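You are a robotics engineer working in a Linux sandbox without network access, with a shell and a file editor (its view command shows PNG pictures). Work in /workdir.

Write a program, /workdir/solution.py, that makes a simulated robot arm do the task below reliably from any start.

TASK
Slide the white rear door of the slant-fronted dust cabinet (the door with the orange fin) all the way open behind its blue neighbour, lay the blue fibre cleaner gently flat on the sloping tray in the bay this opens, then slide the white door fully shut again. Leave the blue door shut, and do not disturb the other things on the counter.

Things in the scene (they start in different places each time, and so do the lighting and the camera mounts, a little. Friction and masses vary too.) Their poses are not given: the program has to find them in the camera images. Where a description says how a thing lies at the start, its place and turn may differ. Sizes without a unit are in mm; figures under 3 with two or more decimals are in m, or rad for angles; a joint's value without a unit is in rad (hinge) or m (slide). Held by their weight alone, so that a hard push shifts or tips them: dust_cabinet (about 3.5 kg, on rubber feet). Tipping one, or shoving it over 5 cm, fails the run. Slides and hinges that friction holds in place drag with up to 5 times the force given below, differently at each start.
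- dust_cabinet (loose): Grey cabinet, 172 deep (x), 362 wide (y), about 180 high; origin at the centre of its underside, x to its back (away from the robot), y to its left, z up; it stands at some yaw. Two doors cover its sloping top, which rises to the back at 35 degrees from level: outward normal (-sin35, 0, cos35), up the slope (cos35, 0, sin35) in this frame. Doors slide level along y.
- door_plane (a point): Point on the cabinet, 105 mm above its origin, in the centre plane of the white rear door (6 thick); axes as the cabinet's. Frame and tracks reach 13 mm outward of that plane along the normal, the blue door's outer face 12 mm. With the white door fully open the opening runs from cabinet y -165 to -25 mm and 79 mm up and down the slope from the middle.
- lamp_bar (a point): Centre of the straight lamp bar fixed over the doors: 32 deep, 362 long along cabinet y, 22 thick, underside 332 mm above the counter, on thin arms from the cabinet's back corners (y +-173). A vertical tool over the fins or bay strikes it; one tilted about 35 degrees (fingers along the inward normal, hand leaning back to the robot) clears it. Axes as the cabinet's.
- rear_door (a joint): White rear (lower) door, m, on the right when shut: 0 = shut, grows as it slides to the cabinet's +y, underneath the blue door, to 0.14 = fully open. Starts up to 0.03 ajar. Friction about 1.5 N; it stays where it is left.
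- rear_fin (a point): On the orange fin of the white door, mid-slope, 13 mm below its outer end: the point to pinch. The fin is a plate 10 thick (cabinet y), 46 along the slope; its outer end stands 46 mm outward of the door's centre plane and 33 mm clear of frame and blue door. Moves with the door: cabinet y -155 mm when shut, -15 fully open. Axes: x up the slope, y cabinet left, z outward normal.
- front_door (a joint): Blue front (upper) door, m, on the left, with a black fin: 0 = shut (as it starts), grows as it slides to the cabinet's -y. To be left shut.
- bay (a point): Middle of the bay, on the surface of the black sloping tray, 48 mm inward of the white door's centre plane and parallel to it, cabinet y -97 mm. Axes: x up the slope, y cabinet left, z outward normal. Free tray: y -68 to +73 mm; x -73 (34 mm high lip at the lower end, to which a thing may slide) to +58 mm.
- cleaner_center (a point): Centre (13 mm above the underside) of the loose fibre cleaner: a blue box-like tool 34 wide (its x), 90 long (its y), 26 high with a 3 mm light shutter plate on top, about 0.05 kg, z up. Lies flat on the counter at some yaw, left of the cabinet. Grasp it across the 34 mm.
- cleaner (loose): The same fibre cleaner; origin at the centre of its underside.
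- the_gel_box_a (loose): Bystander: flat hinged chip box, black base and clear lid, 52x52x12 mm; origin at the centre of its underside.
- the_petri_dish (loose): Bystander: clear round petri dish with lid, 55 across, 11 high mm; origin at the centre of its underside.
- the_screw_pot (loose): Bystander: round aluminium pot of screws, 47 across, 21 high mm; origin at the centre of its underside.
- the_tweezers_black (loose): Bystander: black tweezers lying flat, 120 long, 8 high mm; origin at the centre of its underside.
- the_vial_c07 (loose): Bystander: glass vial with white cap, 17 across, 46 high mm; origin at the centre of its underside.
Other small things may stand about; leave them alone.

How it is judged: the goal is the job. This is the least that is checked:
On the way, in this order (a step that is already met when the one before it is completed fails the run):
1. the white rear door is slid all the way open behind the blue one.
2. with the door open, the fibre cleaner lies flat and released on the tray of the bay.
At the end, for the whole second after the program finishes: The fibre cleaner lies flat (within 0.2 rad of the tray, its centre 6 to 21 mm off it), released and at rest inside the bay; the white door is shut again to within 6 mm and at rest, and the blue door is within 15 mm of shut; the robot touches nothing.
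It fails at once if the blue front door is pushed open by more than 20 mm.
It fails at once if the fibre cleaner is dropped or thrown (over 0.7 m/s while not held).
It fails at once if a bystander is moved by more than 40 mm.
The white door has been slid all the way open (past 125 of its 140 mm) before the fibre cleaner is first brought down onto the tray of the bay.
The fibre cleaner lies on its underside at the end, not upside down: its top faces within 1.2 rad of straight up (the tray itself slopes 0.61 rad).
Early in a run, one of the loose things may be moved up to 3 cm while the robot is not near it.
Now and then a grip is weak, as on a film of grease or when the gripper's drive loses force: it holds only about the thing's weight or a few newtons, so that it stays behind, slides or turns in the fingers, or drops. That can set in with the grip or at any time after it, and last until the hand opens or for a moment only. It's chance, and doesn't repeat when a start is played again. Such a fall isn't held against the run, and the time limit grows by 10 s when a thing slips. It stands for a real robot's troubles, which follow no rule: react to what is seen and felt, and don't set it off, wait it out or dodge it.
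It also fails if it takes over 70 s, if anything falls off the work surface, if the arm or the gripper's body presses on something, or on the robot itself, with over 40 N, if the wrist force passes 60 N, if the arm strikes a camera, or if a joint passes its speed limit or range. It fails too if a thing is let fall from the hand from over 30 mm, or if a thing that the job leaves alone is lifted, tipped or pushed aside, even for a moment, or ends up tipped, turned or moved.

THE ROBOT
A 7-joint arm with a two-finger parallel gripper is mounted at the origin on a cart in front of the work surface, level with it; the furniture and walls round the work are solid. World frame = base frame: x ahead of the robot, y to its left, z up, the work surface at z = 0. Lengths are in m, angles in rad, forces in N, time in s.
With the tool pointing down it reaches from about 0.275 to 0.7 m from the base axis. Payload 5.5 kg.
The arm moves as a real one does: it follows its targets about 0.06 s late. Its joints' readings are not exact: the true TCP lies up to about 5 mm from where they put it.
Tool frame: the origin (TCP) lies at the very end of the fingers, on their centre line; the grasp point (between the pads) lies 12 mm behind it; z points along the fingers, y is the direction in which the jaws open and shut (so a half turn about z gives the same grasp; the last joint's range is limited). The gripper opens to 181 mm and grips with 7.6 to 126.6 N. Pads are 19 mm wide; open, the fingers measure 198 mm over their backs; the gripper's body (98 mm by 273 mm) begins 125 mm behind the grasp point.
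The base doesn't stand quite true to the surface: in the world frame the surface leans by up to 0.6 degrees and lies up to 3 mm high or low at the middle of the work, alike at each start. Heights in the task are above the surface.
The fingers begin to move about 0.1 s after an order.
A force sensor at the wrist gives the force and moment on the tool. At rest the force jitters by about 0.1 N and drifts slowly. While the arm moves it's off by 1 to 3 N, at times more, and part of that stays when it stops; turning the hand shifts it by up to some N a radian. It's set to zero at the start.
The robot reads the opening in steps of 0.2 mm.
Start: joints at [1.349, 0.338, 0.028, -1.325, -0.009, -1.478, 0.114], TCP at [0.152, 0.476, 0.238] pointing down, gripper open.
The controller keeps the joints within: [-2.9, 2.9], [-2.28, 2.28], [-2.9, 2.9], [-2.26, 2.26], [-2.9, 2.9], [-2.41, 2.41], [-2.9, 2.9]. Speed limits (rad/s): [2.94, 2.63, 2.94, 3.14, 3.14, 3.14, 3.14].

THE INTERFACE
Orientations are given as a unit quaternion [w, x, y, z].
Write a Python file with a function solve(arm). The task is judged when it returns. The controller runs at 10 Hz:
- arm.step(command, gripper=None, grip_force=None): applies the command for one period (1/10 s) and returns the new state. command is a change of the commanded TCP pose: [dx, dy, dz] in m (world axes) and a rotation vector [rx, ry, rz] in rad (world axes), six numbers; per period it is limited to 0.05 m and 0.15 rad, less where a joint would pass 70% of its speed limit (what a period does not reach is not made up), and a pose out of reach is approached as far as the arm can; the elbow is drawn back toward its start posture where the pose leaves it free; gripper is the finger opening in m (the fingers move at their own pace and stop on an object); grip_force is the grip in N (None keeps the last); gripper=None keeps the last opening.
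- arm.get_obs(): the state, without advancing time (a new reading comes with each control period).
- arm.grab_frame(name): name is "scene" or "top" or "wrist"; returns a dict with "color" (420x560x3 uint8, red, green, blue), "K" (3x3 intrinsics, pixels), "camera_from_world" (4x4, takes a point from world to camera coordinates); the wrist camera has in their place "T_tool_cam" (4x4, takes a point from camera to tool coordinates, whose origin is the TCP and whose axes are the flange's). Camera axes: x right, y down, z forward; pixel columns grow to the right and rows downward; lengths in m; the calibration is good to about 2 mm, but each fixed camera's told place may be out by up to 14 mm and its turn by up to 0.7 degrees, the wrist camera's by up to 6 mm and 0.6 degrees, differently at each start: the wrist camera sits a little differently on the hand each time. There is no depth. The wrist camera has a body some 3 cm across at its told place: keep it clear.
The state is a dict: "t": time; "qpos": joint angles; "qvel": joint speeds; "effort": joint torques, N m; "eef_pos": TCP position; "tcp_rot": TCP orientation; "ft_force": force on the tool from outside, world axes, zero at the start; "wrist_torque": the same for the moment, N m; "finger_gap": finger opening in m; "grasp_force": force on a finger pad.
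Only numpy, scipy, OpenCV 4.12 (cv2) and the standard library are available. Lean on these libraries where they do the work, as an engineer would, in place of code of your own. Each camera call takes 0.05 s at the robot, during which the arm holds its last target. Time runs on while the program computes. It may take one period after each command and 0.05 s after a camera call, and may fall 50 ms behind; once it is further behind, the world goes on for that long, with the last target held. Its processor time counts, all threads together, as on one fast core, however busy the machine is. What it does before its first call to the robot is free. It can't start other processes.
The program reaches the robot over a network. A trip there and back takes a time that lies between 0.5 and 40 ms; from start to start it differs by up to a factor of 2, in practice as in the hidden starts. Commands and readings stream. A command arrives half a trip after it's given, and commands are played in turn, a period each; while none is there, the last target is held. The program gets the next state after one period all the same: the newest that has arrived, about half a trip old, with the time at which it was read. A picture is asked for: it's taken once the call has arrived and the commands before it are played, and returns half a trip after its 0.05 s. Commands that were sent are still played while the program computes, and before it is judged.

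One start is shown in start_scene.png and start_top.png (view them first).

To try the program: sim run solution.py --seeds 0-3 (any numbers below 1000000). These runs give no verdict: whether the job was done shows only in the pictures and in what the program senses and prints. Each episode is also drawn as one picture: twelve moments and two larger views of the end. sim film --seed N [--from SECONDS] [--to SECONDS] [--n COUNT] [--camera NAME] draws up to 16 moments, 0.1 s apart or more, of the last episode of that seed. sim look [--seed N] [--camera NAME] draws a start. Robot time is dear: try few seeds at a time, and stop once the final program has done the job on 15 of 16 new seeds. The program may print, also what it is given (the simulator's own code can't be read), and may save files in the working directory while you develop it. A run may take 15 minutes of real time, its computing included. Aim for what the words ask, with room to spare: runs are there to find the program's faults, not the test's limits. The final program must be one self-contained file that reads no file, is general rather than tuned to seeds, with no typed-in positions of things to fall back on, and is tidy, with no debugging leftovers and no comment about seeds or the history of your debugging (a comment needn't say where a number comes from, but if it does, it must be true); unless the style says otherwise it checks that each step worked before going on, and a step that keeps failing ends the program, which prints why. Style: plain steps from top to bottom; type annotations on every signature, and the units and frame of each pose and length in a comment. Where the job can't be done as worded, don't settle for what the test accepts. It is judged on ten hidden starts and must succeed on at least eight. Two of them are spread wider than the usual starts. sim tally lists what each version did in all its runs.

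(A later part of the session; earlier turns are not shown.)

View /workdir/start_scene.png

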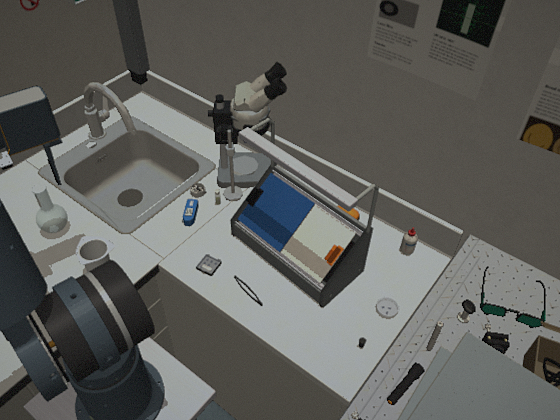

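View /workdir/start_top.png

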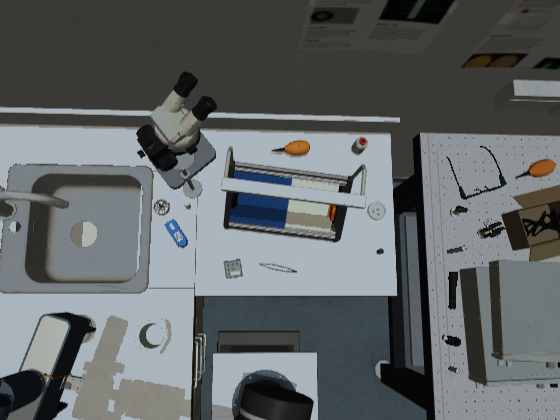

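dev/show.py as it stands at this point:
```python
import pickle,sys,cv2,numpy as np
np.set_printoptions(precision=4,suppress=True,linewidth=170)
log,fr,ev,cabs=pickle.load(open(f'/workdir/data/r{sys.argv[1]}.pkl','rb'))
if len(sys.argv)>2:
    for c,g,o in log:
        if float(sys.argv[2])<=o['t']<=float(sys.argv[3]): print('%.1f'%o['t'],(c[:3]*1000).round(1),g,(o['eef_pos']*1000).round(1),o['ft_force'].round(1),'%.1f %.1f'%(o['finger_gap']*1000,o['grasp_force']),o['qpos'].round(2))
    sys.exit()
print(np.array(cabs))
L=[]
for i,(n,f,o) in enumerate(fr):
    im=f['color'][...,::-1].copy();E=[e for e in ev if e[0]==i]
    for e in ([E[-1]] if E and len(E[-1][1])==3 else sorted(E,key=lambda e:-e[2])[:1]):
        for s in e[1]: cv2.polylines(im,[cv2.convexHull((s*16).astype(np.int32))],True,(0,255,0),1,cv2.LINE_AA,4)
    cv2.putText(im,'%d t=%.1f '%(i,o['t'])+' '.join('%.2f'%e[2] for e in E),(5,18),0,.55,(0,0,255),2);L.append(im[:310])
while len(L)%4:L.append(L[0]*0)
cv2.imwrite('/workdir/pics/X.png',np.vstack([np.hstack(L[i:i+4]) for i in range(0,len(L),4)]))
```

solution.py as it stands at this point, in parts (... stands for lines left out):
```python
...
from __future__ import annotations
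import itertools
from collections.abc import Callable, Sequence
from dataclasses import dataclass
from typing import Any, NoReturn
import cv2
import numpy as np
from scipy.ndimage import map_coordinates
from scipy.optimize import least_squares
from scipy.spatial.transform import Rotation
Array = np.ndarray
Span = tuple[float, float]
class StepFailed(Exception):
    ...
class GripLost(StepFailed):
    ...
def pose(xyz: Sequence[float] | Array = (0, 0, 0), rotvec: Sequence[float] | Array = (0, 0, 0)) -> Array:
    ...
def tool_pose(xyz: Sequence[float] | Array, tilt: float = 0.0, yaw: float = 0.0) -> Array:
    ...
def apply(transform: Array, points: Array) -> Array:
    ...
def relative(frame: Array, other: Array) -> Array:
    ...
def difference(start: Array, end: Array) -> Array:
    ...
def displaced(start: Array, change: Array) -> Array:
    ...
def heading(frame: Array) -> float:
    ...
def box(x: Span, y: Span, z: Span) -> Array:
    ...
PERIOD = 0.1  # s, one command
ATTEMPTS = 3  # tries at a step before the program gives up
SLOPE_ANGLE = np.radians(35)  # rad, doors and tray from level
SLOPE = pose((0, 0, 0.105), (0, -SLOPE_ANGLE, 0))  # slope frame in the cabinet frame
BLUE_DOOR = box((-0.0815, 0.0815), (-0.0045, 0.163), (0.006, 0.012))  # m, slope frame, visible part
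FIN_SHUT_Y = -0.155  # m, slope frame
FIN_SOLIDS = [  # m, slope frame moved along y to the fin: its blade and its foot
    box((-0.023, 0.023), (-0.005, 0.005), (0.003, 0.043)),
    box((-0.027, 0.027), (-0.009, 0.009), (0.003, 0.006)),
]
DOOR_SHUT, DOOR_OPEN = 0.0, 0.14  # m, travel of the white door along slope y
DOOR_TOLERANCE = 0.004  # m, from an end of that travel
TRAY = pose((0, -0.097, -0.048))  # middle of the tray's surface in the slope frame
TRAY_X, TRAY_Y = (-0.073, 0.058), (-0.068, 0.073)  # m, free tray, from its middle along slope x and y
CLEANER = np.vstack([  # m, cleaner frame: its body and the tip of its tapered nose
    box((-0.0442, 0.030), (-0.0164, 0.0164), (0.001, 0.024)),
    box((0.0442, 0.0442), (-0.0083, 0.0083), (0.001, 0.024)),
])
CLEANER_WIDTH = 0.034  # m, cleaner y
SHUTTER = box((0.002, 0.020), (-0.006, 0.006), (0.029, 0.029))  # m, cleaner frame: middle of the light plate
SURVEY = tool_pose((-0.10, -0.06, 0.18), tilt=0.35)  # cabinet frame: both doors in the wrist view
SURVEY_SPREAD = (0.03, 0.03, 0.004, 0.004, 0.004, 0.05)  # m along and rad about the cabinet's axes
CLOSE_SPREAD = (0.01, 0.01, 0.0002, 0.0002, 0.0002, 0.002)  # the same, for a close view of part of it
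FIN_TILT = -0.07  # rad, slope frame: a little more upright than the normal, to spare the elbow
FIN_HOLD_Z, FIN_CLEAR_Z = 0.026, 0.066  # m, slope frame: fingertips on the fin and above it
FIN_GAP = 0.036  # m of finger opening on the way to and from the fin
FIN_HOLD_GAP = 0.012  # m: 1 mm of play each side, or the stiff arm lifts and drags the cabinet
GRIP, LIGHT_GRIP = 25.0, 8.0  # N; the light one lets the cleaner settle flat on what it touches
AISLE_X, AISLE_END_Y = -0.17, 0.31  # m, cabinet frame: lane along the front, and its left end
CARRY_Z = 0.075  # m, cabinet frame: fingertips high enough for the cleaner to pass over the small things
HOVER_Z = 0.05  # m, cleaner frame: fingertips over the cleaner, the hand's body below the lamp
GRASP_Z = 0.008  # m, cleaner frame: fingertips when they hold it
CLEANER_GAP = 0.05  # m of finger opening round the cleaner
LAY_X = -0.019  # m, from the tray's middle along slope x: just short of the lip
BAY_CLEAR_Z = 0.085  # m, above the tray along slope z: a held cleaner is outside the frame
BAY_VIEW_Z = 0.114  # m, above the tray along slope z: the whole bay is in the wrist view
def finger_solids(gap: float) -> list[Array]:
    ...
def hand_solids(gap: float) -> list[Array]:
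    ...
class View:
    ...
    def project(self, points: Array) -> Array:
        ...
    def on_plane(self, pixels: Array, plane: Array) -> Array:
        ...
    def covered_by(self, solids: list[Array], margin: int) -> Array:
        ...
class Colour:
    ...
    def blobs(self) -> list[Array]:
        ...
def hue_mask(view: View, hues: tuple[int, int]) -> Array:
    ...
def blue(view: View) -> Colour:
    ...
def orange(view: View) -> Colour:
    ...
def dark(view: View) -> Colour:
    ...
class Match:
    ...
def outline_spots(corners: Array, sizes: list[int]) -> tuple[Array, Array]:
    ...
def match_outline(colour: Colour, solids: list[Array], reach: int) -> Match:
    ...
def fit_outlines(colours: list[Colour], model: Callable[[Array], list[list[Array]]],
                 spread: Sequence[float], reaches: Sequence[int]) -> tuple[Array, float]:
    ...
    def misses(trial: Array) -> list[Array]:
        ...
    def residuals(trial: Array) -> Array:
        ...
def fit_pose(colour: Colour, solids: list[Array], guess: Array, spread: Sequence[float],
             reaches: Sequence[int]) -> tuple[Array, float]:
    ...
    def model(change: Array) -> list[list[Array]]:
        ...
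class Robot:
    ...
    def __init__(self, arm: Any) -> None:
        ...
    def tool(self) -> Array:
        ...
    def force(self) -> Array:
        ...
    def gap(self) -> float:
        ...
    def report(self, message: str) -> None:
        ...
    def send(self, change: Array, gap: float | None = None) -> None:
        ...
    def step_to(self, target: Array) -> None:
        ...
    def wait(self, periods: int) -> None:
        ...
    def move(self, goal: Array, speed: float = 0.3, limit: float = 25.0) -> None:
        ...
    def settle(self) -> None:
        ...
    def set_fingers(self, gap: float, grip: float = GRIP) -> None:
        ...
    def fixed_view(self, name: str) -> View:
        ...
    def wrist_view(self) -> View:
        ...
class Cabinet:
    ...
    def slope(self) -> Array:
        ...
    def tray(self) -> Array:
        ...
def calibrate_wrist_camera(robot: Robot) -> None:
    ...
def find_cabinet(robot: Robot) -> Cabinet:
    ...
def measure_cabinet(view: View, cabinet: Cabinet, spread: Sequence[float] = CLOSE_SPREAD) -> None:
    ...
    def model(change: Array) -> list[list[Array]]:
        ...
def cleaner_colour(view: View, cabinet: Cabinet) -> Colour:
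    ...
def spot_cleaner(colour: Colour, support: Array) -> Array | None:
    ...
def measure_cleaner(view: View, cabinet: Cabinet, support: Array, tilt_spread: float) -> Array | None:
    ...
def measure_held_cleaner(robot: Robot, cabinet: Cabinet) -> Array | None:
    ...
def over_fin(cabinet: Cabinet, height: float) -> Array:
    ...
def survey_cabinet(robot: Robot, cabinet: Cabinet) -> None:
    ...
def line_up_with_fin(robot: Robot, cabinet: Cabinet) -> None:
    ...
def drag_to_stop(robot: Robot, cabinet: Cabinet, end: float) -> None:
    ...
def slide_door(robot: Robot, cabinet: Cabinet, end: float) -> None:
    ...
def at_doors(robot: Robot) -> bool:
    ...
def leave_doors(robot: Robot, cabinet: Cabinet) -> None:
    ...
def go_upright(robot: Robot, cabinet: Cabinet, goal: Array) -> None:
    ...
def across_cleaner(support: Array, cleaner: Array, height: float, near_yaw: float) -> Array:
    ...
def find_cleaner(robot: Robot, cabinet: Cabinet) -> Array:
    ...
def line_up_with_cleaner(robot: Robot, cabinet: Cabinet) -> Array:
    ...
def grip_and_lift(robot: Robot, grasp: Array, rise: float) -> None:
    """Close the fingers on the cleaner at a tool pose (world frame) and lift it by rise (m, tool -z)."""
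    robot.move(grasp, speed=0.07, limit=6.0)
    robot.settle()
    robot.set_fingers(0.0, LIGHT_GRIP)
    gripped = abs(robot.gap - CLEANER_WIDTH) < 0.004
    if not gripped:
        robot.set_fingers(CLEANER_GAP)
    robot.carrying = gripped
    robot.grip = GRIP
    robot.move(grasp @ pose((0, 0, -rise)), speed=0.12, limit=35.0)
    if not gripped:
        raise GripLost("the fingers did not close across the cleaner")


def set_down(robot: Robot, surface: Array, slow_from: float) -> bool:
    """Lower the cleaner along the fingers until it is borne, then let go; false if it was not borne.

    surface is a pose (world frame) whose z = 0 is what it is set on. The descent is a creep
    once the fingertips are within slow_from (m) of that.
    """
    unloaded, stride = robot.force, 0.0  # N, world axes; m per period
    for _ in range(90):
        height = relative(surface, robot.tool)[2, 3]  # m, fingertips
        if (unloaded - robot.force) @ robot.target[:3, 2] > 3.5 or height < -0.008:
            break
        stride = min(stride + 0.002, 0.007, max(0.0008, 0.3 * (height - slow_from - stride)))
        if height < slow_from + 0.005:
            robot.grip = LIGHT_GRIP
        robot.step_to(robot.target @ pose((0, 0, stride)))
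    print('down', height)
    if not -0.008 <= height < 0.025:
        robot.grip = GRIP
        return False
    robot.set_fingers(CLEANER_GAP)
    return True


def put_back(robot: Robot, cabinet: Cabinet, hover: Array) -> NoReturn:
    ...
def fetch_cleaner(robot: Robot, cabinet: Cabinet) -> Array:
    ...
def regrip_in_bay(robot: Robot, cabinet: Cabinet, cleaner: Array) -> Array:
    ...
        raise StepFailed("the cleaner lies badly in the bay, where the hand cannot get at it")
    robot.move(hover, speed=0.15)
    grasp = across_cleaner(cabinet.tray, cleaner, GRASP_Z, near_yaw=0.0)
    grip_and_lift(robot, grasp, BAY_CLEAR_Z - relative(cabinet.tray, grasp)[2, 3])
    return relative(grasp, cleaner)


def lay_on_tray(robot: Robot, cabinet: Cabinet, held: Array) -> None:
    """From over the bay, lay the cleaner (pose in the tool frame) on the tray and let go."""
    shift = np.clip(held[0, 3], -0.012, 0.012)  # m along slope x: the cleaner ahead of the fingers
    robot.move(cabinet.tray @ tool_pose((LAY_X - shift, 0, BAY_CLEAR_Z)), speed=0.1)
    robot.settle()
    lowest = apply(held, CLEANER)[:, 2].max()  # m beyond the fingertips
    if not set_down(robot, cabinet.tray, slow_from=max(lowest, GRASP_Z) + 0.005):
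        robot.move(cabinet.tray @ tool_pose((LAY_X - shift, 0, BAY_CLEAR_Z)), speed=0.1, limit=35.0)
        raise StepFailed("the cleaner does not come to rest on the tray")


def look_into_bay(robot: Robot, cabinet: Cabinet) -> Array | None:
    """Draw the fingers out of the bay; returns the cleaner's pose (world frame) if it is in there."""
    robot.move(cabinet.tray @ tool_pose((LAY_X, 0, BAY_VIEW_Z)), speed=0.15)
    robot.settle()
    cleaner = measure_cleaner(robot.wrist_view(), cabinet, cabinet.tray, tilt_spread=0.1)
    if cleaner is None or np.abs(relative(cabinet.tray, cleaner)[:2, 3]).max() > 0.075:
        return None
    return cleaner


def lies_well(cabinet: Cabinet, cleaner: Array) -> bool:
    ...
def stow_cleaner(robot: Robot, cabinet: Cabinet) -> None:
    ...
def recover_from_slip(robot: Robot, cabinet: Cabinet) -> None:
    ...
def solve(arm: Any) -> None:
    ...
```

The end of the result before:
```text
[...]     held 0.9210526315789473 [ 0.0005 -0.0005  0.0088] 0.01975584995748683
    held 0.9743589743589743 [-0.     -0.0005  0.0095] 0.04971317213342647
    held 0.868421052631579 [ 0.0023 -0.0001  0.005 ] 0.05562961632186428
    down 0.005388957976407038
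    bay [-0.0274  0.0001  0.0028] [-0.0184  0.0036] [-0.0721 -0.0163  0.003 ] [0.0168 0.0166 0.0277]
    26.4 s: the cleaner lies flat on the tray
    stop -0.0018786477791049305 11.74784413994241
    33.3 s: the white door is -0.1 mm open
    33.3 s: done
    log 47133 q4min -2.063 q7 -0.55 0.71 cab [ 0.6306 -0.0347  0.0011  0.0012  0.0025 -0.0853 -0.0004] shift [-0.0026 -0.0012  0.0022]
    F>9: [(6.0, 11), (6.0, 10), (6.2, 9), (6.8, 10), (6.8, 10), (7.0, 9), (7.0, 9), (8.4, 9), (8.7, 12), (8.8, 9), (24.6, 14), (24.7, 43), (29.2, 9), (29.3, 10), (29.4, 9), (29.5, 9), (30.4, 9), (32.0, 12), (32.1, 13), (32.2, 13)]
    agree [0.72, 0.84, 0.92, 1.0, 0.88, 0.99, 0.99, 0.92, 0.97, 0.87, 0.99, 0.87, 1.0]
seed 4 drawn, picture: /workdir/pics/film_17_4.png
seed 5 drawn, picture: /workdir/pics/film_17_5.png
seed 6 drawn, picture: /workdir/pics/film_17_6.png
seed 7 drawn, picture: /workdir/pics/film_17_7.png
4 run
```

```bash
cd /workdir; python3 dev/show.py 43338 23 26.2; echo; python3 dev/show.py 45605 24.4 25.8;  python3 dev/show.py 47133 5.5 9
```

```text
23.0 [ 4.  -0.2 -5.7] None [ 557.8 -145.1  111.2] [ 0.4 -0.1 -0.6] 33.8 25.0 [-0.22  0.21 -0.08 -2.09  0.57 -0.29 -0.74]
23.1 [ 4.  -0.2 -5.7] None [ 561.  -144.5  103.1] [-0.3 -0.1 -0.7] 33.8 25.0 [-0.24  0.23 -0.06 -2.09  0.59 -0.28 -0.76]
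23.2 [ 4.  -0.2 -5.7] None [ 566.3 -145.6   97.9] [-0.5 -0.3  0. ] 33.8 25.0 [-0.25  0.24 -0.04 -2.08  0.6  -0.26 -0.77]
23.3 [ 4.  -0.2 -5.7] None [ 571.3 -146.4   93.2] [-0.5  0.1 -0.7] 33.8 25.0 [-0.26  0.26 -0.03 -2.08  0.62 -0.25 -0.79]
23.4 [ 4.  -0.2 -5.7] None [ 575.8 -146.7   88.1] [ 0.5 -0.3 -0.3] 33.8 25.0 [-0.27  0.27 -0.01 -2.08  0.63 -0.24 -0.81]
23.5 [ 3.9 -0.2 -5.5] None [ 580.1 -146.9   82.7] [-0.3  0.4 -0.2] 33.8 25.0 [-0.29  0.29  0.   -2.07  0.65 -0.22 -0.82]
23.6 [ 2.7 -0.1 -3.9] None [ 583.8 -146.8   77.3] [-0.5 -0.4 -0.9] 33.8 25.0 [-0.3   0.3   0.02 -2.07  0.66 -0.21 -0.83]
23.7 [ 2.  -0.1 -2.8] None [ 586.2 -146.9   73.5] [-0.6 -0.2 -1. ] 33.8 25.0 [-0.31  0.31  0.03 -2.07  0.67 -0.2  -0.84]
23.8 [ 1.4 -0.1 -2. ] None [ 588.  -147.2   71.5] [ 0.  -0.4 -0.9] 33.8 25.0 [-0.31  0.32  0.04 -2.07  0.67 -0.2  -0.85]
23.9 [ 1.1 -0.1 -1.6] None [ 589.5 -147.4   70.2] [ 0.  -0.  -0.2] 33.8 25.0 [-0.31  0.32  0.04 -2.07  0.67 -0.19 -0.85]
24.0 [ 0.9 -0.  -1.2] None [ 590.7 -147.3   69. ] [-0.1 -0.5 -0.2] 33.8 25.0 [-0.32  0.33  0.04 -2.07  0.68 -0.19 -0.85]
24.1 [ 0.7 -0.  -0.9] None [ 591.5 -147.3   67.7] [ 0.  -0.8 -0.4] 33.8 25.0 [-0.32  0.33  0.05 -2.07  0.68 -0.19 -0.86]
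24.2 [ 0.5 -0.  -0.7] None [ 592.  -147.3   66.8] [-0.2 -0.3 -0.3] 33.8 8.0 [-0.32  0.33  0.05 -2.07  0.68 -0.18 -0.86]
24.3 [ 0.5 -0.  -0.7] None [ 592.4 -147.4   66.1] [-0.1 -0.2 -0.4] 33.8 8.0 [-0.32  0.33  0.05 -2.07  0.68 -0.18 -0.86]
24.4 [ 0.5 -0.  -0.7] None [ 592.9 -147.5   65.5] [ 0.1 -0.3 -0.4] 33.8 8.0 [-0.32  0.33  0.05 -2.07  0.68 -0.18 -0.86]
24.5 [ 0.5 -0.  -0.7] None [ 593.4 -147.4   64.9] [-0.2 -0.5 -0.6] 33.8 8.0 [-0.33  0.34  0.06 -2.07  0.68 -0.18 -0.86]
24.6 [ 0.5 -0.  -0.7] None [ 593.8 -147.5   64.1] [-0.  -0.4 -0.7] 33.8 8.0 [-0.33  0.34  0.06 -2.07  0.68 -0.18 -0.86]
24.7 [ 0.5 -0.  -0.7] None [ 594.3 -147.5   63.4] [ 0.1 -0.1 -0.4] 33.8 8.0 [-0.33  0.34  0.06 -2.06  0.69 -0.18 -0.86]
24.8 [ 0.5 -0.  -0.7] None [ 594.7 -147.5   62.8] [ 0.3 -0.4 -0.4] 33.8 8.0 [-0.33  0.34  0.06 -2.06  0.69 -0.18 -0.87]
24.9 [ 0.5 -0.  -0.7] None [ 595.2 -147.5   62.1] [ 0.1 -0.2 -0.6] 33.8 8.0 [-0.33  0.34  0.06 -2.06  0.69 -0.17 -0.87]
25.0 [ 0.5 -0.  -0.7] None [ 595.6 -147.6   61.5] [ 0.1 -0.2 -0.2] 33.8 8.0 [-0.33  0.35  0.07 -2.06  0.69 -0.17 -0.87]
25.1 [ 0.5 -0.  -0.7] None [ 596.1 -147.6   60.8] [ 0.4 -0.2 -0. ] 33.8 8.0 [-0.33  0.35  0.07 -2.06  0.69 -0.17 -0.87]
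25.2 [ 0.5 -0.  -0.7] None [ 596.6 -147.6   60.2] [ 0.4 -0.5 -0.4] 33.8 8.0 [-0.34  0.35  0.07 -2.06  0.69 -0.17 -0.87]
25.3 [ 0.5 -0.  -0.7] None [ 597.  -147.6   59.5] [-0.  -0.3 -0.5] 33.8 8.0 [-0.34  0.35  0.07 -2.06  0.69 -0.17 -0.87]
25.4 [ 0.5 -0.  -0.7] None [ 597.5 -147.6   58.8] [-0.2 -0.1 -0.1] 33.8 8.0 [-0.34  0.35  0.07 -2.06  0.69 -0.17 -0.87]
25.5 [ 0.5 -0.  -0.7] None [ 597.9 -147.6   58.3] [-10.2   2.3  14. ] 34.1 8.0 [-0.34  0.35  0.08 -2.06  0.69 -0.16 -0.87]
25.6 [0. 0. 0.] 0.05 [ 598.1 -147.6   58.1] [-27.7   7.1  39.9] 33.8 25.1 [-0.34  0.35  0.08 -2.06  0.69 -0.16 -0.87]
25.7 [0. 0. 0.] None [ 598.4 -147.9   58. ] [ 1.  -0.8  0.8] 43.7 0.0 [-0.34  0.35  0.08 -2.06  0.69 -0.16 -0.87]
25.8 [0. 0. 0.] None [ 598.4 -147.7   57.8] [-0.2 -0.1  0. ] 49.2 0.0 [-0.34  0.35  0.08 -2.06  0.69 -0.16 -0.87]
25.9 [-1.4  0.1  2.1] None [ 598.4 -147.7   57.8] [-0.1 -0.3  0.2] 49.9 0.0 [-0.34  0.35  0.08 -2.06  0.69 -0.16 -0.87]
26.0 [-3.9  0.2  5.8] None [ 597.5 -146.7   58.5] [ 0.9  0.2 -1.3] 49.9 0.0 [-0.34  0.35  0.07 -2.06  0.69 -0.17 -0.87]
26.1 [-5.8  0.3  8.7] None [ 593.6 -147.1   65.7] [ 0.3 -0.  -0.6] 49.9 0.0 [-0.32  0.34  0.05 -2.06  0.68 -0.19 -0.85]

24.5 [ 0.5 -0.1 -0.7] None [ 615.7 -169.9   62.9] [ 0.3  0.5 -0.7] 34.1 8.0 [-0.27  0.39  0.02 -2.02  0.47 -0.14 -0.57]
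24.6 [ 0.5 -0.1 -0.7] None [ 616.2 -170.    62.3] [ 0.2  0.8 -0.5] 34.1 8.0 [-0.27  0.39  0.02 -2.02  0.47 -0.14 -0.57]
24.7 [ 0.5 -0.1 -0.7] None [ 616.6 -170.    61.6] [ 0.1  0.7 -0.5] 34.1 8.0 [-0.27  0.39  0.02 -2.02  0.47 -0.13 -0.57]
24.8 [ 0.5 -0.1 -0.7] None [ 617.1 -170.1   61. ] [ 0.5  0.5 -0.4] 34.1 8.0 [-0.27  0.39  0.03 -2.02  0.48 -0.13 -0.57]
24.9 [ 0.5 -0.1 -0.7] None [ 617.5 -170.1   60.3] [ 0.   0.4 -0.6] 34.1 8.0 [-0.27  0.4   0.03 -2.02  0.48 -0.13 -0.57]
25.0 [ 0.5 -0.1 -0.7] None [ 618.  -170.2   59.7] [-0.1  0.3 -0.8] 34.1 8.0 [-0.27  0.4   0.03 -2.02  0.48 -0.13 -0.57]
25.1 [ 0.5 -0.1 -0.7] None [ 618.4 -170.3   59. ] [ 0.2  0.4 -0.8] 34.1 8.0 [-0.27  0.4   0.03 -2.02  0.48 -0.13 -0.58]
25.2 [ 0.5 -0.1 -0.7] None [ 618.9 -170.3   58.3] [ 0.   0.5 -0.5] 34.1 8.0 [-0.27  0.4   0.03 -2.02  0.48 -0.13 -0.58]
25.3 [ 0.5 -0.1 -0.7] None [ 619.3 -170.3   57.7] [-3.7  3.9  6.7] 33.8 8.0 [-0.27  0.4   0.03 -2.02  0.48 -0.13 -0.58]
25.4 [0. 0. 0.] 0.05 [ 619.5 -170.3   57.5] [-24.9   9.1  34.5] 33.8 25.0 [-0.27  0.4   0.03 -2.02  0.48 -0.13 -0.58]
25.5 [0. 0. 0.] None [ 619.7 -170.5   57.4] [ 0.4 -0.2  0.2] 43.7 0.0 [-0.27  0.4   0.03 -2.02  0.48 -0.13 -0.58]
25.6 [0. 0. 0.] None [ 619.6 -170.5   57.2] [ 0.1  0.3 -0.2] 49.2 0.0 [-0.27  0.41  0.03 -2.02  0.48 -0.13 -0.58]
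25.7 [-1.2  0.1  1.8] None [ 619.6 -170.4   57.2] [ 0.2  0.4 -0.1] 49.9 0.0 [-0.27  0.41  0.03 -2.02  0.48 -0.13 -0.58]
25.8 [-3.2  0.4  5. ] None [ 619.2 -169.8   57.7] [ 0.2  0.3 -1.1] 49.9 0.0 [-0.27  0.4   0.03 -2.02  0.48 -0.13 -0.58]
5.5 [0. 0. 0.] 0.012 [ 602.  -188.2  126.9] [-0.3 -0.1 -0.1] 36.1 0.0 [-0.16  0.34 -0.19 -1.83  0.41 -0.48 -0.55]
5.7 [0. 0. 0.] None [ 601.7 -187.7  126.2] [-0.3 -0.5 -0. ] 25.7 0.0 [-0.16  0.34 -0.18 -1.83  0.41 -0.48 -0.55]
5.8 [0. 0. 0.] None [ 601.5 -187.3  125.4] [-0.2 -0.3  0.4] 13.8 0.0 [-0.17  0.34 -0.18 -1.83  0.41 -0.48 -0.55]
5.8 [0.2 2.  0. ] None [ 601.3 -187.9  125.4] [ 0.5 -1.8 -1. ] 12.3 0.8 [-0.17  0.34 -0.18 -1.83  0.4  -0.48 -0.55]
6.0 [0.3 4.  0. ] None [ 600.9 -187.7  126. ] [-0.7 -9.9 -6.8] 12.1 3.7 [-0.16  0.34 -0.18 -1.83  0.4  -0.48 -0.54]
6.0 [0.5 6.  0. ] None [ 601.6 -182.2  126.2] [-6.6 -7.5 -0.5] 12.1 3.6 [-0.15  0.34 -0.18 -1.84  0.39 -0.47 -0.52]
6.2 [0.7 8.  0. ] None [ 603.1 -173.6  126.3] [-6.8 -6.8  1.7] 12.1 3.6 [-0.13  0.34 -0.18 -1.84  0.38 -0.46 -0.49]
6.2 [0.7 9.  0. ] None [ 603.8 -165.2  126.3] [-4.8 -6.8  0.2] 12.1 3.6 [-0.1   0.33 -0.19 -1.85  0.36 -0.45 -0.46]
6.3 [0.7 9.  0. ] None [ 604.6 -156.1  126.4] [-3.2 -7.6 -0.3] 12.1 3.6 [-0.07  0.33 -0.2  -1.86  0.35 -0.45 -0.43]
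6.5 [0.7 9.  0. ] None [ 605.4 -146.8  126.4] [-3.  -7.   0.4] 12.1 3.6 [-0.04  0.33 -0.21 -1.87  0.33 -0.44 -0.4 ]
6.5 [0.7 9.  0. ] None [ 606.3 -137.7  126.5] [-3.  -7.1  0.2] 12.1 3.6 [-0.    0.33 -0.22 -1.87  0.32 -0.43 -0.36]
6.7 [0.7 9.  0. ] None [ 607.1 -128.6  126.6] [ 0.1 -7.4 -2.9] 12.1 3.6 [ 0.03  0.33 -0.23 -1.88  0.3  -0.42 -0.33]
6.8 [0.7 9.  0. ] None [ 607.9 -119.4  127. ] [ 0.5 -8.3 -5.9] 12.1 3.6 [ 0.07  0.33 -0.25 -1.88  0.29 -0.41 -0.29]
6.8 [0.7 9.  0. ] None [ 608.8 -110.3  127.8] [ 0.9 -8.2 -5.8] 12.1 3.6 [ 0.1   0.33 -0.26 -1.89  0.27 -0.41 -0.26]
7.0 [0.7 9.  0. ] None [ 609.8 -101.3  129. ] [-0.  -7.6 -5.9] 12.1 3.6 [ 0.14  0.33 -0.27 -1.89  0.26 -0.4  -0.22]
7.0 [0.7 9.  0. ] None [610.8 -92.2 130.1] [-0.2 -7.3 -5.4] 12.1 3.6 [ 0.17  0.33 -0.29 -1.9   0.24 -0.39 -0.19]
7.2 [0.7 8.1 0. ] None [611.6 -83.3 130.3] [ 0.3 -7.6 -4.2] 12.1 3.6 [ 0.21  0.33 -0.3  -1.9   0.23 -0.39 -0.15]
7.2 [0.5 6.1 0. ] None [612.4 -75.6 130.3] [-1.1 -7.2 -0.1] 12.1 3.5 [ 0.24  0.34 -0.31 -1.9   0.21 -0.38 -0.12]
7.3 [0.4 4.7 0. ] None [612.9 -69.8 130.4] [-0.7 -6.5  0.3] 12.1 3.5 [ 0.26  0.34 -0.32 -1.9   0.2  -0.38 -0.1 ]
7.5 [0.3 3.6 0. ] None [613.3 -65.4 130.4] [-1.  -7.1  0.3] 12.1 3.5 [ 0.28  0.34 -0.33 -1.9   0.2  -0.38 -0.08]
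7.5 [0.2 2.8 0. ] None [613.6 -62.2 130.4] [-0.9 -7.4  0.4] 12.1 3.4 [ 0.29  0.34 -0.33 -1.9   0.19 -0.38 -0.07]
7.7 [0.2 2.2 0. ] None [613.8 -59.7 130.4] [-0.2 -6.9  0.1] 12.1 3.4 [ 0.3   0.34 -0.34 -1.9   0.18 -0.37 -0.06]
7.8 [0.1 1.7 0. ] None [614.  -57.7 130.4] [-0.3 -6.9  0.1] 12.1 3.4 [ 0.31  0.34 -0.34 -1.9   0.18 -0.37 -0.05]
7.8 [0.1 1.3 0. ] None [614.1 -56.2 130.4] [-0.  -6.9  0.1] 12.1 3.4 [ 0.31  0.34 -0.34 -1.9   0.17 -0.37 -0.04]
8.0 [0.1 1.  0. ] None [614.2 -55.  130.4] [-0.4 -7.1  0.3] 12.1 3.4 [ 0.31  0.35 -0.34 -1.9   0.17 -0.37 -0.03]
8.1 [0.1 1.  0. ] None [614.3 -54.  130.5] [-0.  -7.3  0.2] 12.1 3.4 [ 0.32  0.35 -0.34 -1.9   0.17 -0.37 -0.03]
8.2 [0.1 1.  0. ] None [614.4 -53.  130.4] [ 0.1 -7.2 -0.7] 12.1 3.4 [ 0.32  0.35 -0.34 -1.91  0.16 -0.37 -0.02]
8.2 [0.1 1.  0. ] None [614.5 -52.  130.5] [ 0.9 -7.7 -1.8] 12.1 3.4 [ 0.32  0.35 -0.34 -1.91  0.16 -0.37 -0.02]
8.3 [0.1 1.  0. ] None [614.6 -51.  130.5] [ 2.2 -7.7 -3.2] 12.1 3.4 [ 0.33  0.35 -0.34 -1.91  0.16 -0.37 -0.01]
8.4 [0.1 1.  0. ] None [614.6 -49.9 130.5] [ 2.9 -7.4 -4.5] 12.1 3.4 [ 0.33  0.35 -0.34 -1.91  0.15 -0.37 -0.01]
8.6 [0.1 1.  0. ] None [614.7 -48.9 130.5] [ 2.4 -7.5 -2.6] 12.1 3.4 [ 0.33  0.35 -0.34 -1.91  0.15 -0.37 -0.  ]
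8.7 [0.1 1.  0. ] None [614.8 -48.2 130.5] [  0.3 -12.7  -0.2] 12.1 6.2 [ 0.33  0.35 -0.34 -1.91  0.15 -0.37  0.  ]
8.8 [-0.1 -1.  -0. ] None [614.8 -48.3 130.5] [ 2.2 -9.  -0.5] 12.1 4.1 [ 0.34  0.35 -0.34 -1.91  0.15 -0.37  0.01]
8.8 [0. 0. 0.] 0.036 [614.8 -48.4 130.4] [ 1.8 -2.9  1.3] 12.1 1.2 [ 0.34  0.35 -0.34 -1.91  0.14 -0.37  0.01]
8.9 [0. 0. 0.] None [614.3 -48.7 130. ] [-0.2 -0.4  0.1] 22.5 0.0 [ 0.34  0.35 -0.34 -1.91  0.14 -0.37  0.01]
```

```bash
cd /workdir; python3 - <<'E'
s=open('solution.py').read()
def rep(a,b):
    global s
    assert s.count(a)==1,a
    s=s.replace(a,b)
rep('''        robot.grip = GRIP
        return False
    robot.set_fingers(CLEANER_GAP)
''','''        return False
    robot.set_fingers(CLEANER_GAP, LIGHT_GRIP)
''')
rep("max(0.0008, 0.3","max(0.0006, 0.3")
i=s.index("def lay_on_tray");j=s.index("def look_into_bay")
s=s[:i]+'''def lay_on_tray(robot: Robot, cabinet: Cabinet, held: Array) -> None:
    """From over the bay, lay the cleaner (pose in the tool frame) on the tray and let go."""
    ahead = np.clip(held[0, 3], -0.012, 0.012)  # m, tool x: the cleaner's middle from the fingers'
    lowest = apply(held, CLEANER)[:, 2].max()  # m, tool z: its lowest corner beyond the fingertips
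    for _ in range(ATTEMPTS):
        robot.move(cabinet.tray @ tool_pose((LAY_X - ahead, 0, BAY_CLEAR_Z)), speed=0.1)
        robot.settle()
        if set_down(robot, cabinet.tray, slow_from=max(lowest, GRASP_Z) + 0.003):
            return
        robot.move(cabinet.tray @ tool_pose((LAY_X, 0, BAY_VIEW_Z)), speed=0.1)
        robot.settle()
        measure_cabinet(robot.wrist_view(), cabinet)
    raise StepFailed("the cleaner does not come to rest on the tray")


'''+s[j:]
rep("    robot.grip = GRIP\n    robot.move(grasp @ pose((0, 0, -rise)), speed=0.12, limit=35.0)\n","    robot.move(grasp @ pose((0, 0, -rise)), speed=0.12)\n    robot.grip = GRIP\n")
open('solution.py','w').write(s)
E
sim run dev/wrap.py --seeds 8-15
```

```text
seed 8: stopped at 0.26 s: the program stopped with an error, or used up its computing time (0.26 s)
  peaks (forces smoothed over 0.04 s; joint_speed as a share of its limit): {'wrist_N': 0.03, 'joint_speed': 0.0}
  printed:
    Traceback (most recent call last):
      File "/workdir/dev/wrap.py", line 27, in solve
        print('log',k,'q4min %.3f q7 %.2f %.2f'%(Q[:,3].min(),Q[:,6].min(),Q[:,6].max()),'cab',np.array(cabs[0][1:]) if cabs else '','shift',(np.array(cabs[-1])-cabs[0])[[1,2,6]] if cabs else '')
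                                                 ~^^^^^
    IndexError: too many indices for array: array is 1-dimensional, but 2 were indexed
    0.1 s: stopped: the scene camera does not show the cabinet's blue door
seed 9: ran (35.78 s)
  peaks (forces smoothed over 0.04 s; joint_speed as a share of its limit): {'wrist_N': 16.92, 'joint_speed': 0.4}
  printed:
    stop -0.001319966302774006 13.991522998101912
    10.2 s: the white door is 140.4 mm open
    held 1.0 [ 0.0023 -0.0004  0.0047] 0.06906859916471257
    held 1.0 [ 0.0029 -0.0004  0.0055] 0.05403345202948893
    held 0.9736842105263158 [0.006  0.0001 0.0005] 0.0004236452837568165
    down 0.0009149429316480662
    bay [-0.0285 -0.0002  0.0012] [-0.0502 -0.0041] [-0.0726 -0.0167 -0.    ] [0.0169 0.0163 0.0275]
    27.7 s: the cleaner lies flat on the tray
    stop -0.0005868824092497282 13.892801357521556
    34.3 s: the white door is -1.1 mm open
    34.3 s: done
    log 31131 q4min -1.905 q7 -1.17 0.47 cab [ 0.6233 -0.0921  0.0019  0.0015 -0.0033  0.0799  0.0035] shift [-0.0023  0.0003  0.0025]
    F>9: [(6.2, 9), (8.8, 9), (8.9, 14), (9.1, 13), (9.2, 14), (25.8, 16), (25.9, 15), (30.1, 9), (32.9, 11), (33.0, 17), (33.1, 11), (33.2, 11)]
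    agree [0.72, 0.91, 0.93, 1.0, 0.88, 1.0, 1.0, 1.0, 0.97, 1.0, 0.88, 1.0]
seed 10: ran (37.94 s)
  peaks (forces smoothed over 0.04 s; joint_speed as a share of its limit): {'wrist_N': 19.3, 'joint_speed': 0.46}
  printed:
    stop -0.0018541486651868846 13.528958662883984
    10.1 s: the white door is 140.7 mm open
    held 0.9210526315789473 [-0.0005 -0.0002  0.0092] 0.024682009113114974
    held 0.9210526315789473 [-0.0004 -0.0002  0.0091] 0.03800574896694107
    held 0.8947368421052632 [0.0008 0.0003 0.004 ] 0.051098378214237336
    down 0.004209441718898532
    bay [-0.0267  0.0006  0.0023] [-0.0724  0.0036] [-0.0726 -0.016   0.0001] [0.0174 0.0173 0.0295]
    29.7 s: the cleaner lies flat on the tray
    stop -0.0010190993050595842 12.41652576198493
    36.5 s: the white door is 0.6 mm open
    36.5 s: done
    log 5176 q4min -2.042 q7 -0.91 0.66 cab [ 0.6147 -0.0879  0.0026  0.0033 -0.0022 -0.1128  0.0192] shift [-0.0039 -0.0008  0.0063]
    F>9: [(8.6, 11), (8.7, 15), (8.8, 14), (8.9, 9), (27.9, 16), (28.0, 16), (35.0, 11), (35.1, 16), (35.2, 19), (35.3, 19)]
    agree [0.73, 0.71, 0.55, 1.0, 0.88, 0.99, 0.92, 0.92, 0.89, 0.99, 0.88, 1.0]
seed 11: ran (37.16 s)
  peaks (forces smoothed over 0.04 s; joint_speed as a share of its limit): {'wrist_N': 16.16, 'joint_speed': 0.47}
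  printed:
    stop -0.001570532169218087 13.442127010536836
    9.9 s: the white door is 140.3 mm open
    held 0.926829268292683 [ 0.0028 -0.0004  0.0073] 0.0033857214027191106
    held 0.95 [ 0.0022 -0.0007  0.0084] 0.013916051096024357
    held 0.9230769230769231 [0.0054 0.0001 0.0008] 0.08420879618752257
    down 0.003763239727026413
    bay [-0.027   0.0002  0.0038] [-0.0997  0.0048] [-0.0734 -0.0166  0.0004] [0.017  0.0169 0.0322]
    29.2 s: the cleaner lies flat on the tray
    stop -0.001499236376818175 13.442740358926416
    35.7 s: the white door is -0.3 mm open
    35.7 s: done
    log 40974 q4min -2.156 q7 -0.78 0.72 cab [ 0.5787 -0.0744  0.0008 -0.0001  0.0002 -0.1445  0.0053] shift [-0.0032 -0.0009  0.0017]
    F>9: [(5.8, 9), (6.0, 9), (8.6, 13), (8.7, 11), (27.3, 15), (27.4, 14), (31.8, 9), (31.9, 9), (32.8, 9), (32.9, 9), (34.4, 10), (34.5, 13), (34.5, 16), (34.6, 16)]
    agree [0.73, 0.91, 0.92, 1.0, 0.88, 1.0, 0.92, 0.93, 0.95, 0.92, 0.99, 0.87, 1.0]
seed 12: ran (37.77 s)
  peaks (forces smoothed over 0.04 s; joint_speed as a share of its limit): {'wrist_N': 16.01, 'joint_speed': 0.47}
  printed:
    stop -0.0003670332800700289 13.95542554159515
    9.2 s: the white door is 140.0 mm open
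    held 0.9210526315789473 [ 0.001  -0.0003  0.0079] 0.029467561964565004
    held 0.9230769230769231 [ 0.0004 -0.0004  0.0079] 0.043135471530024595
    held 0.875 [0.0037 0.0003 0.0034] 0.1081077603807835
    down 0.0029970847902968667
    bay [-0.0272  0.0011  0.0033] [-0.0651  0.0045] [-0.0729 -0.0156  0.0014] [0.017  0.0178 0.0302]
    29.4 s: the cleaner lies flat on the tray
    stop -0.001721628190021668 11.025864849419925
    36.3 s: the white door is -1.3 mm open
    36.3 s: done
    log 42891 q4min -2.154 q7 -0.97 0.73 cab [ 0.5864 -0.0374  0.0008  0.0068 -0.002  -0.1009  0.0271] shift [-0.0021 -0.0003  0.0035]
    F>9: [(5.5, 10), (5.6, 10), (5.7, 10), (6.0, 10), (6.1, 10), (6.2, 10), (6.3, 10), (6.4, 9), (7.8, 15), (7.9, 12), (17.0, 13), (27.5, 14), (27.6, 15), (32.3, 11), (32.4, 11), (32.5, 11), (32.6, 10), (32.7, 10), (32.8, 11), (32.9, 12), (33.0, 11), (33.1, 11), (33.2, 10), (33.3, 10)]
    agree [0.72, 0.78, 0.92, 1.0, 0.88, 0.99, 0.92, 0.92, 0.88, 0.99, 0.88, 1.0]
seed 13: ran (36.41 s)
  peaks (forces smoothed over 0.04 s; joint_speed as a share of its limit): {'wrist_N': 17.69, 'joint_speed': 0.47}
  printed:
    stop -0.0021404738278780547 12.731951565856221
    10.3 s: the white door is 140.3 mm open
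    held 0.875 [ 0.002  -0.0001  0.0072] 0.008679109375016673
    held 0.9230769230769231 [ 0.0023 -0.0001  0.0078] 0.031209469051331228
    held 0.8974358974358975 [0.0036 0.0003 0.0038] 0.08003139517388377
    down 0.0067265755922194526
    bay [-0.0189  0.      0.0032] [-0.0313  0.0048] [-0.0638 -0.0164  0.0028] [0.0253 0.0166 0.0286]
    28.4 s: the cleaner lies flat on the tray
    stop -0.0004712016335645941 12.44086368667341
    35.0 s: the white door is -0.2 mm open
    35.0 s: done
    log 68023 q4min -2.008 q7 -0.71 0.64 cab [ 0.6381 -0.0665  0.0019  0.0035 -0.0035 -0.0744  0.0091] shift [-0.0029 -0.0005  0.0024]
    F>9: [(8.8, 11), (8.9, 15), (9.1, 12), (9.2, 10), (26.6, 11), (26.7, 18), (33.5, 10), (33.6, 15), (33.7, 17), (33.8, 17)]
    agree [0.72, 0.9, 0.92, 1.0, 0.88, 0.98, 0.99, 0.88, 0.92, 0.9, 0.99, 0.88, 1.0]
seed 14: ran (38.26 s)
  peaks (forces smoothed over 0.04 s; joint_speed as a share of its limit): {'wrist_N': 19.27, 'joint_speed': 0.39}
  printed:
    stop -9.019803204191046e-05 11.491101950604882
    12.9 s: the white door is 140.0 mm open
    held 1.0 [0.0007 0.0001 0.008 ] 0.017502596642730645
    held 1.0 [-0.0004 -0.0002  0.0125] 0.037198048102209634
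    held 1.0 [0.0016 0.0003 0.0071] 0.009598843669848499
    down 0.011800822995950144
    bay [-0.0295  0.0011  0.0023] [-0.0841 -0.0039] [-0.0734 -0.0153 -0.0005] [0.0166 0.0176 0.03  ]
    29.4 s: the cleaner lies flat on the tray
    stop -0.001208328489219035 12.958657629540433
    36.8 s: the white door is -0.9 mm open
    36.8 s: done
    log 33131 q4min -1.935 q7 -1.24 0.78 cab [ 0.6209 -0.0852  0.0005  0.0072 -0.0043  0.105   0.0238] shift [-0.0173  0.007   0.0029]
    F>9: [(11.3, 11), (11.4, 12), (11.5, 12), (11.6, 11), (11.7, 11), (27.6, 10), (27.7, 15), (35.4, 10), (35.5, 16), (35.6, 18), (35.7, 17)]
    agree [0.72, 0.75, 0.91, 1.0, 0.92, 1.0, 0.88, 1.0, 1.0, 1.0, 1.0, 1.0, 1.0, 0.88, 0.97]
seed 15: ran (34.93 s)
  peaks (forces smoothed over 0.04 s; joint_speed as a share of its limit): {'wrist_N': 18.39, 'joint_speed': 0.47}
  printed:
    stop -0.0017439363440671894 11.71157410513399
    9.8 s: the white door is 140.3 mm open
    held 1.0 [-0.0001 -0.0008  0.0086] 0.06826133401829564
    held 1.0294117647058822 [-0.0001 -0.0007  0.009 ] 0.06060940039080724
    held 1.0 [ 0.0034 -0.0002  0.0049] -0.006672599799636273
    down 0.003102666610506122
    bay [-0.0284  0.0011  0.0002] [-0.0105 -0.0003] [-0.0726 -0.0154  0.0007] [0.0161 0.0176 0.0247]
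    26.9 s: the cleaner lies flat on the tray
    stop -0.0018107377012173687 16.070222036269808
    33.5 s: the white door is -0.8 mm open
    33.5 s: done
    log 35788 q4min -2.103 q7 -0.76 0.70 cab [ 0.5982 -0.0805  0.0013  0.0042  0.0015 -0.1281  0.0085] shift [-0.0029  0.0007  0.0025]
    F>9: [(5.8, 9), (8.4, 14), (8.6, 13), (8.7, 9), (25.0, 15), (25.1, 16), (32.1, 11), (32.2, 17), (32.3, 15), (32.4, 15)]
    agree [0.72, 0.9, 0.91, 0.97, 0.88, 1.0, 1.0, 1.0, 1.03, 1.0, 1.0, 0.88, 1.0]
seed 9 drawn, picture: /workdir/pics/film_25_9.png
seed 10 drawn, picture: /workdir/pics/film_25_10.png
seed 11 drawn, picture: /workdir/pics/film_25_11.png
seed 12 drawn, picture: /workdir/pics/film_25_12.png
seed 13 drawn, picture: /workdir/pics/film_25_13.png
seed 14 drawn, picture: /workdir/pics/film_25_14.png
seed 15 drawn, picture: /workdir/pics/film_25_15.png
8 run
```

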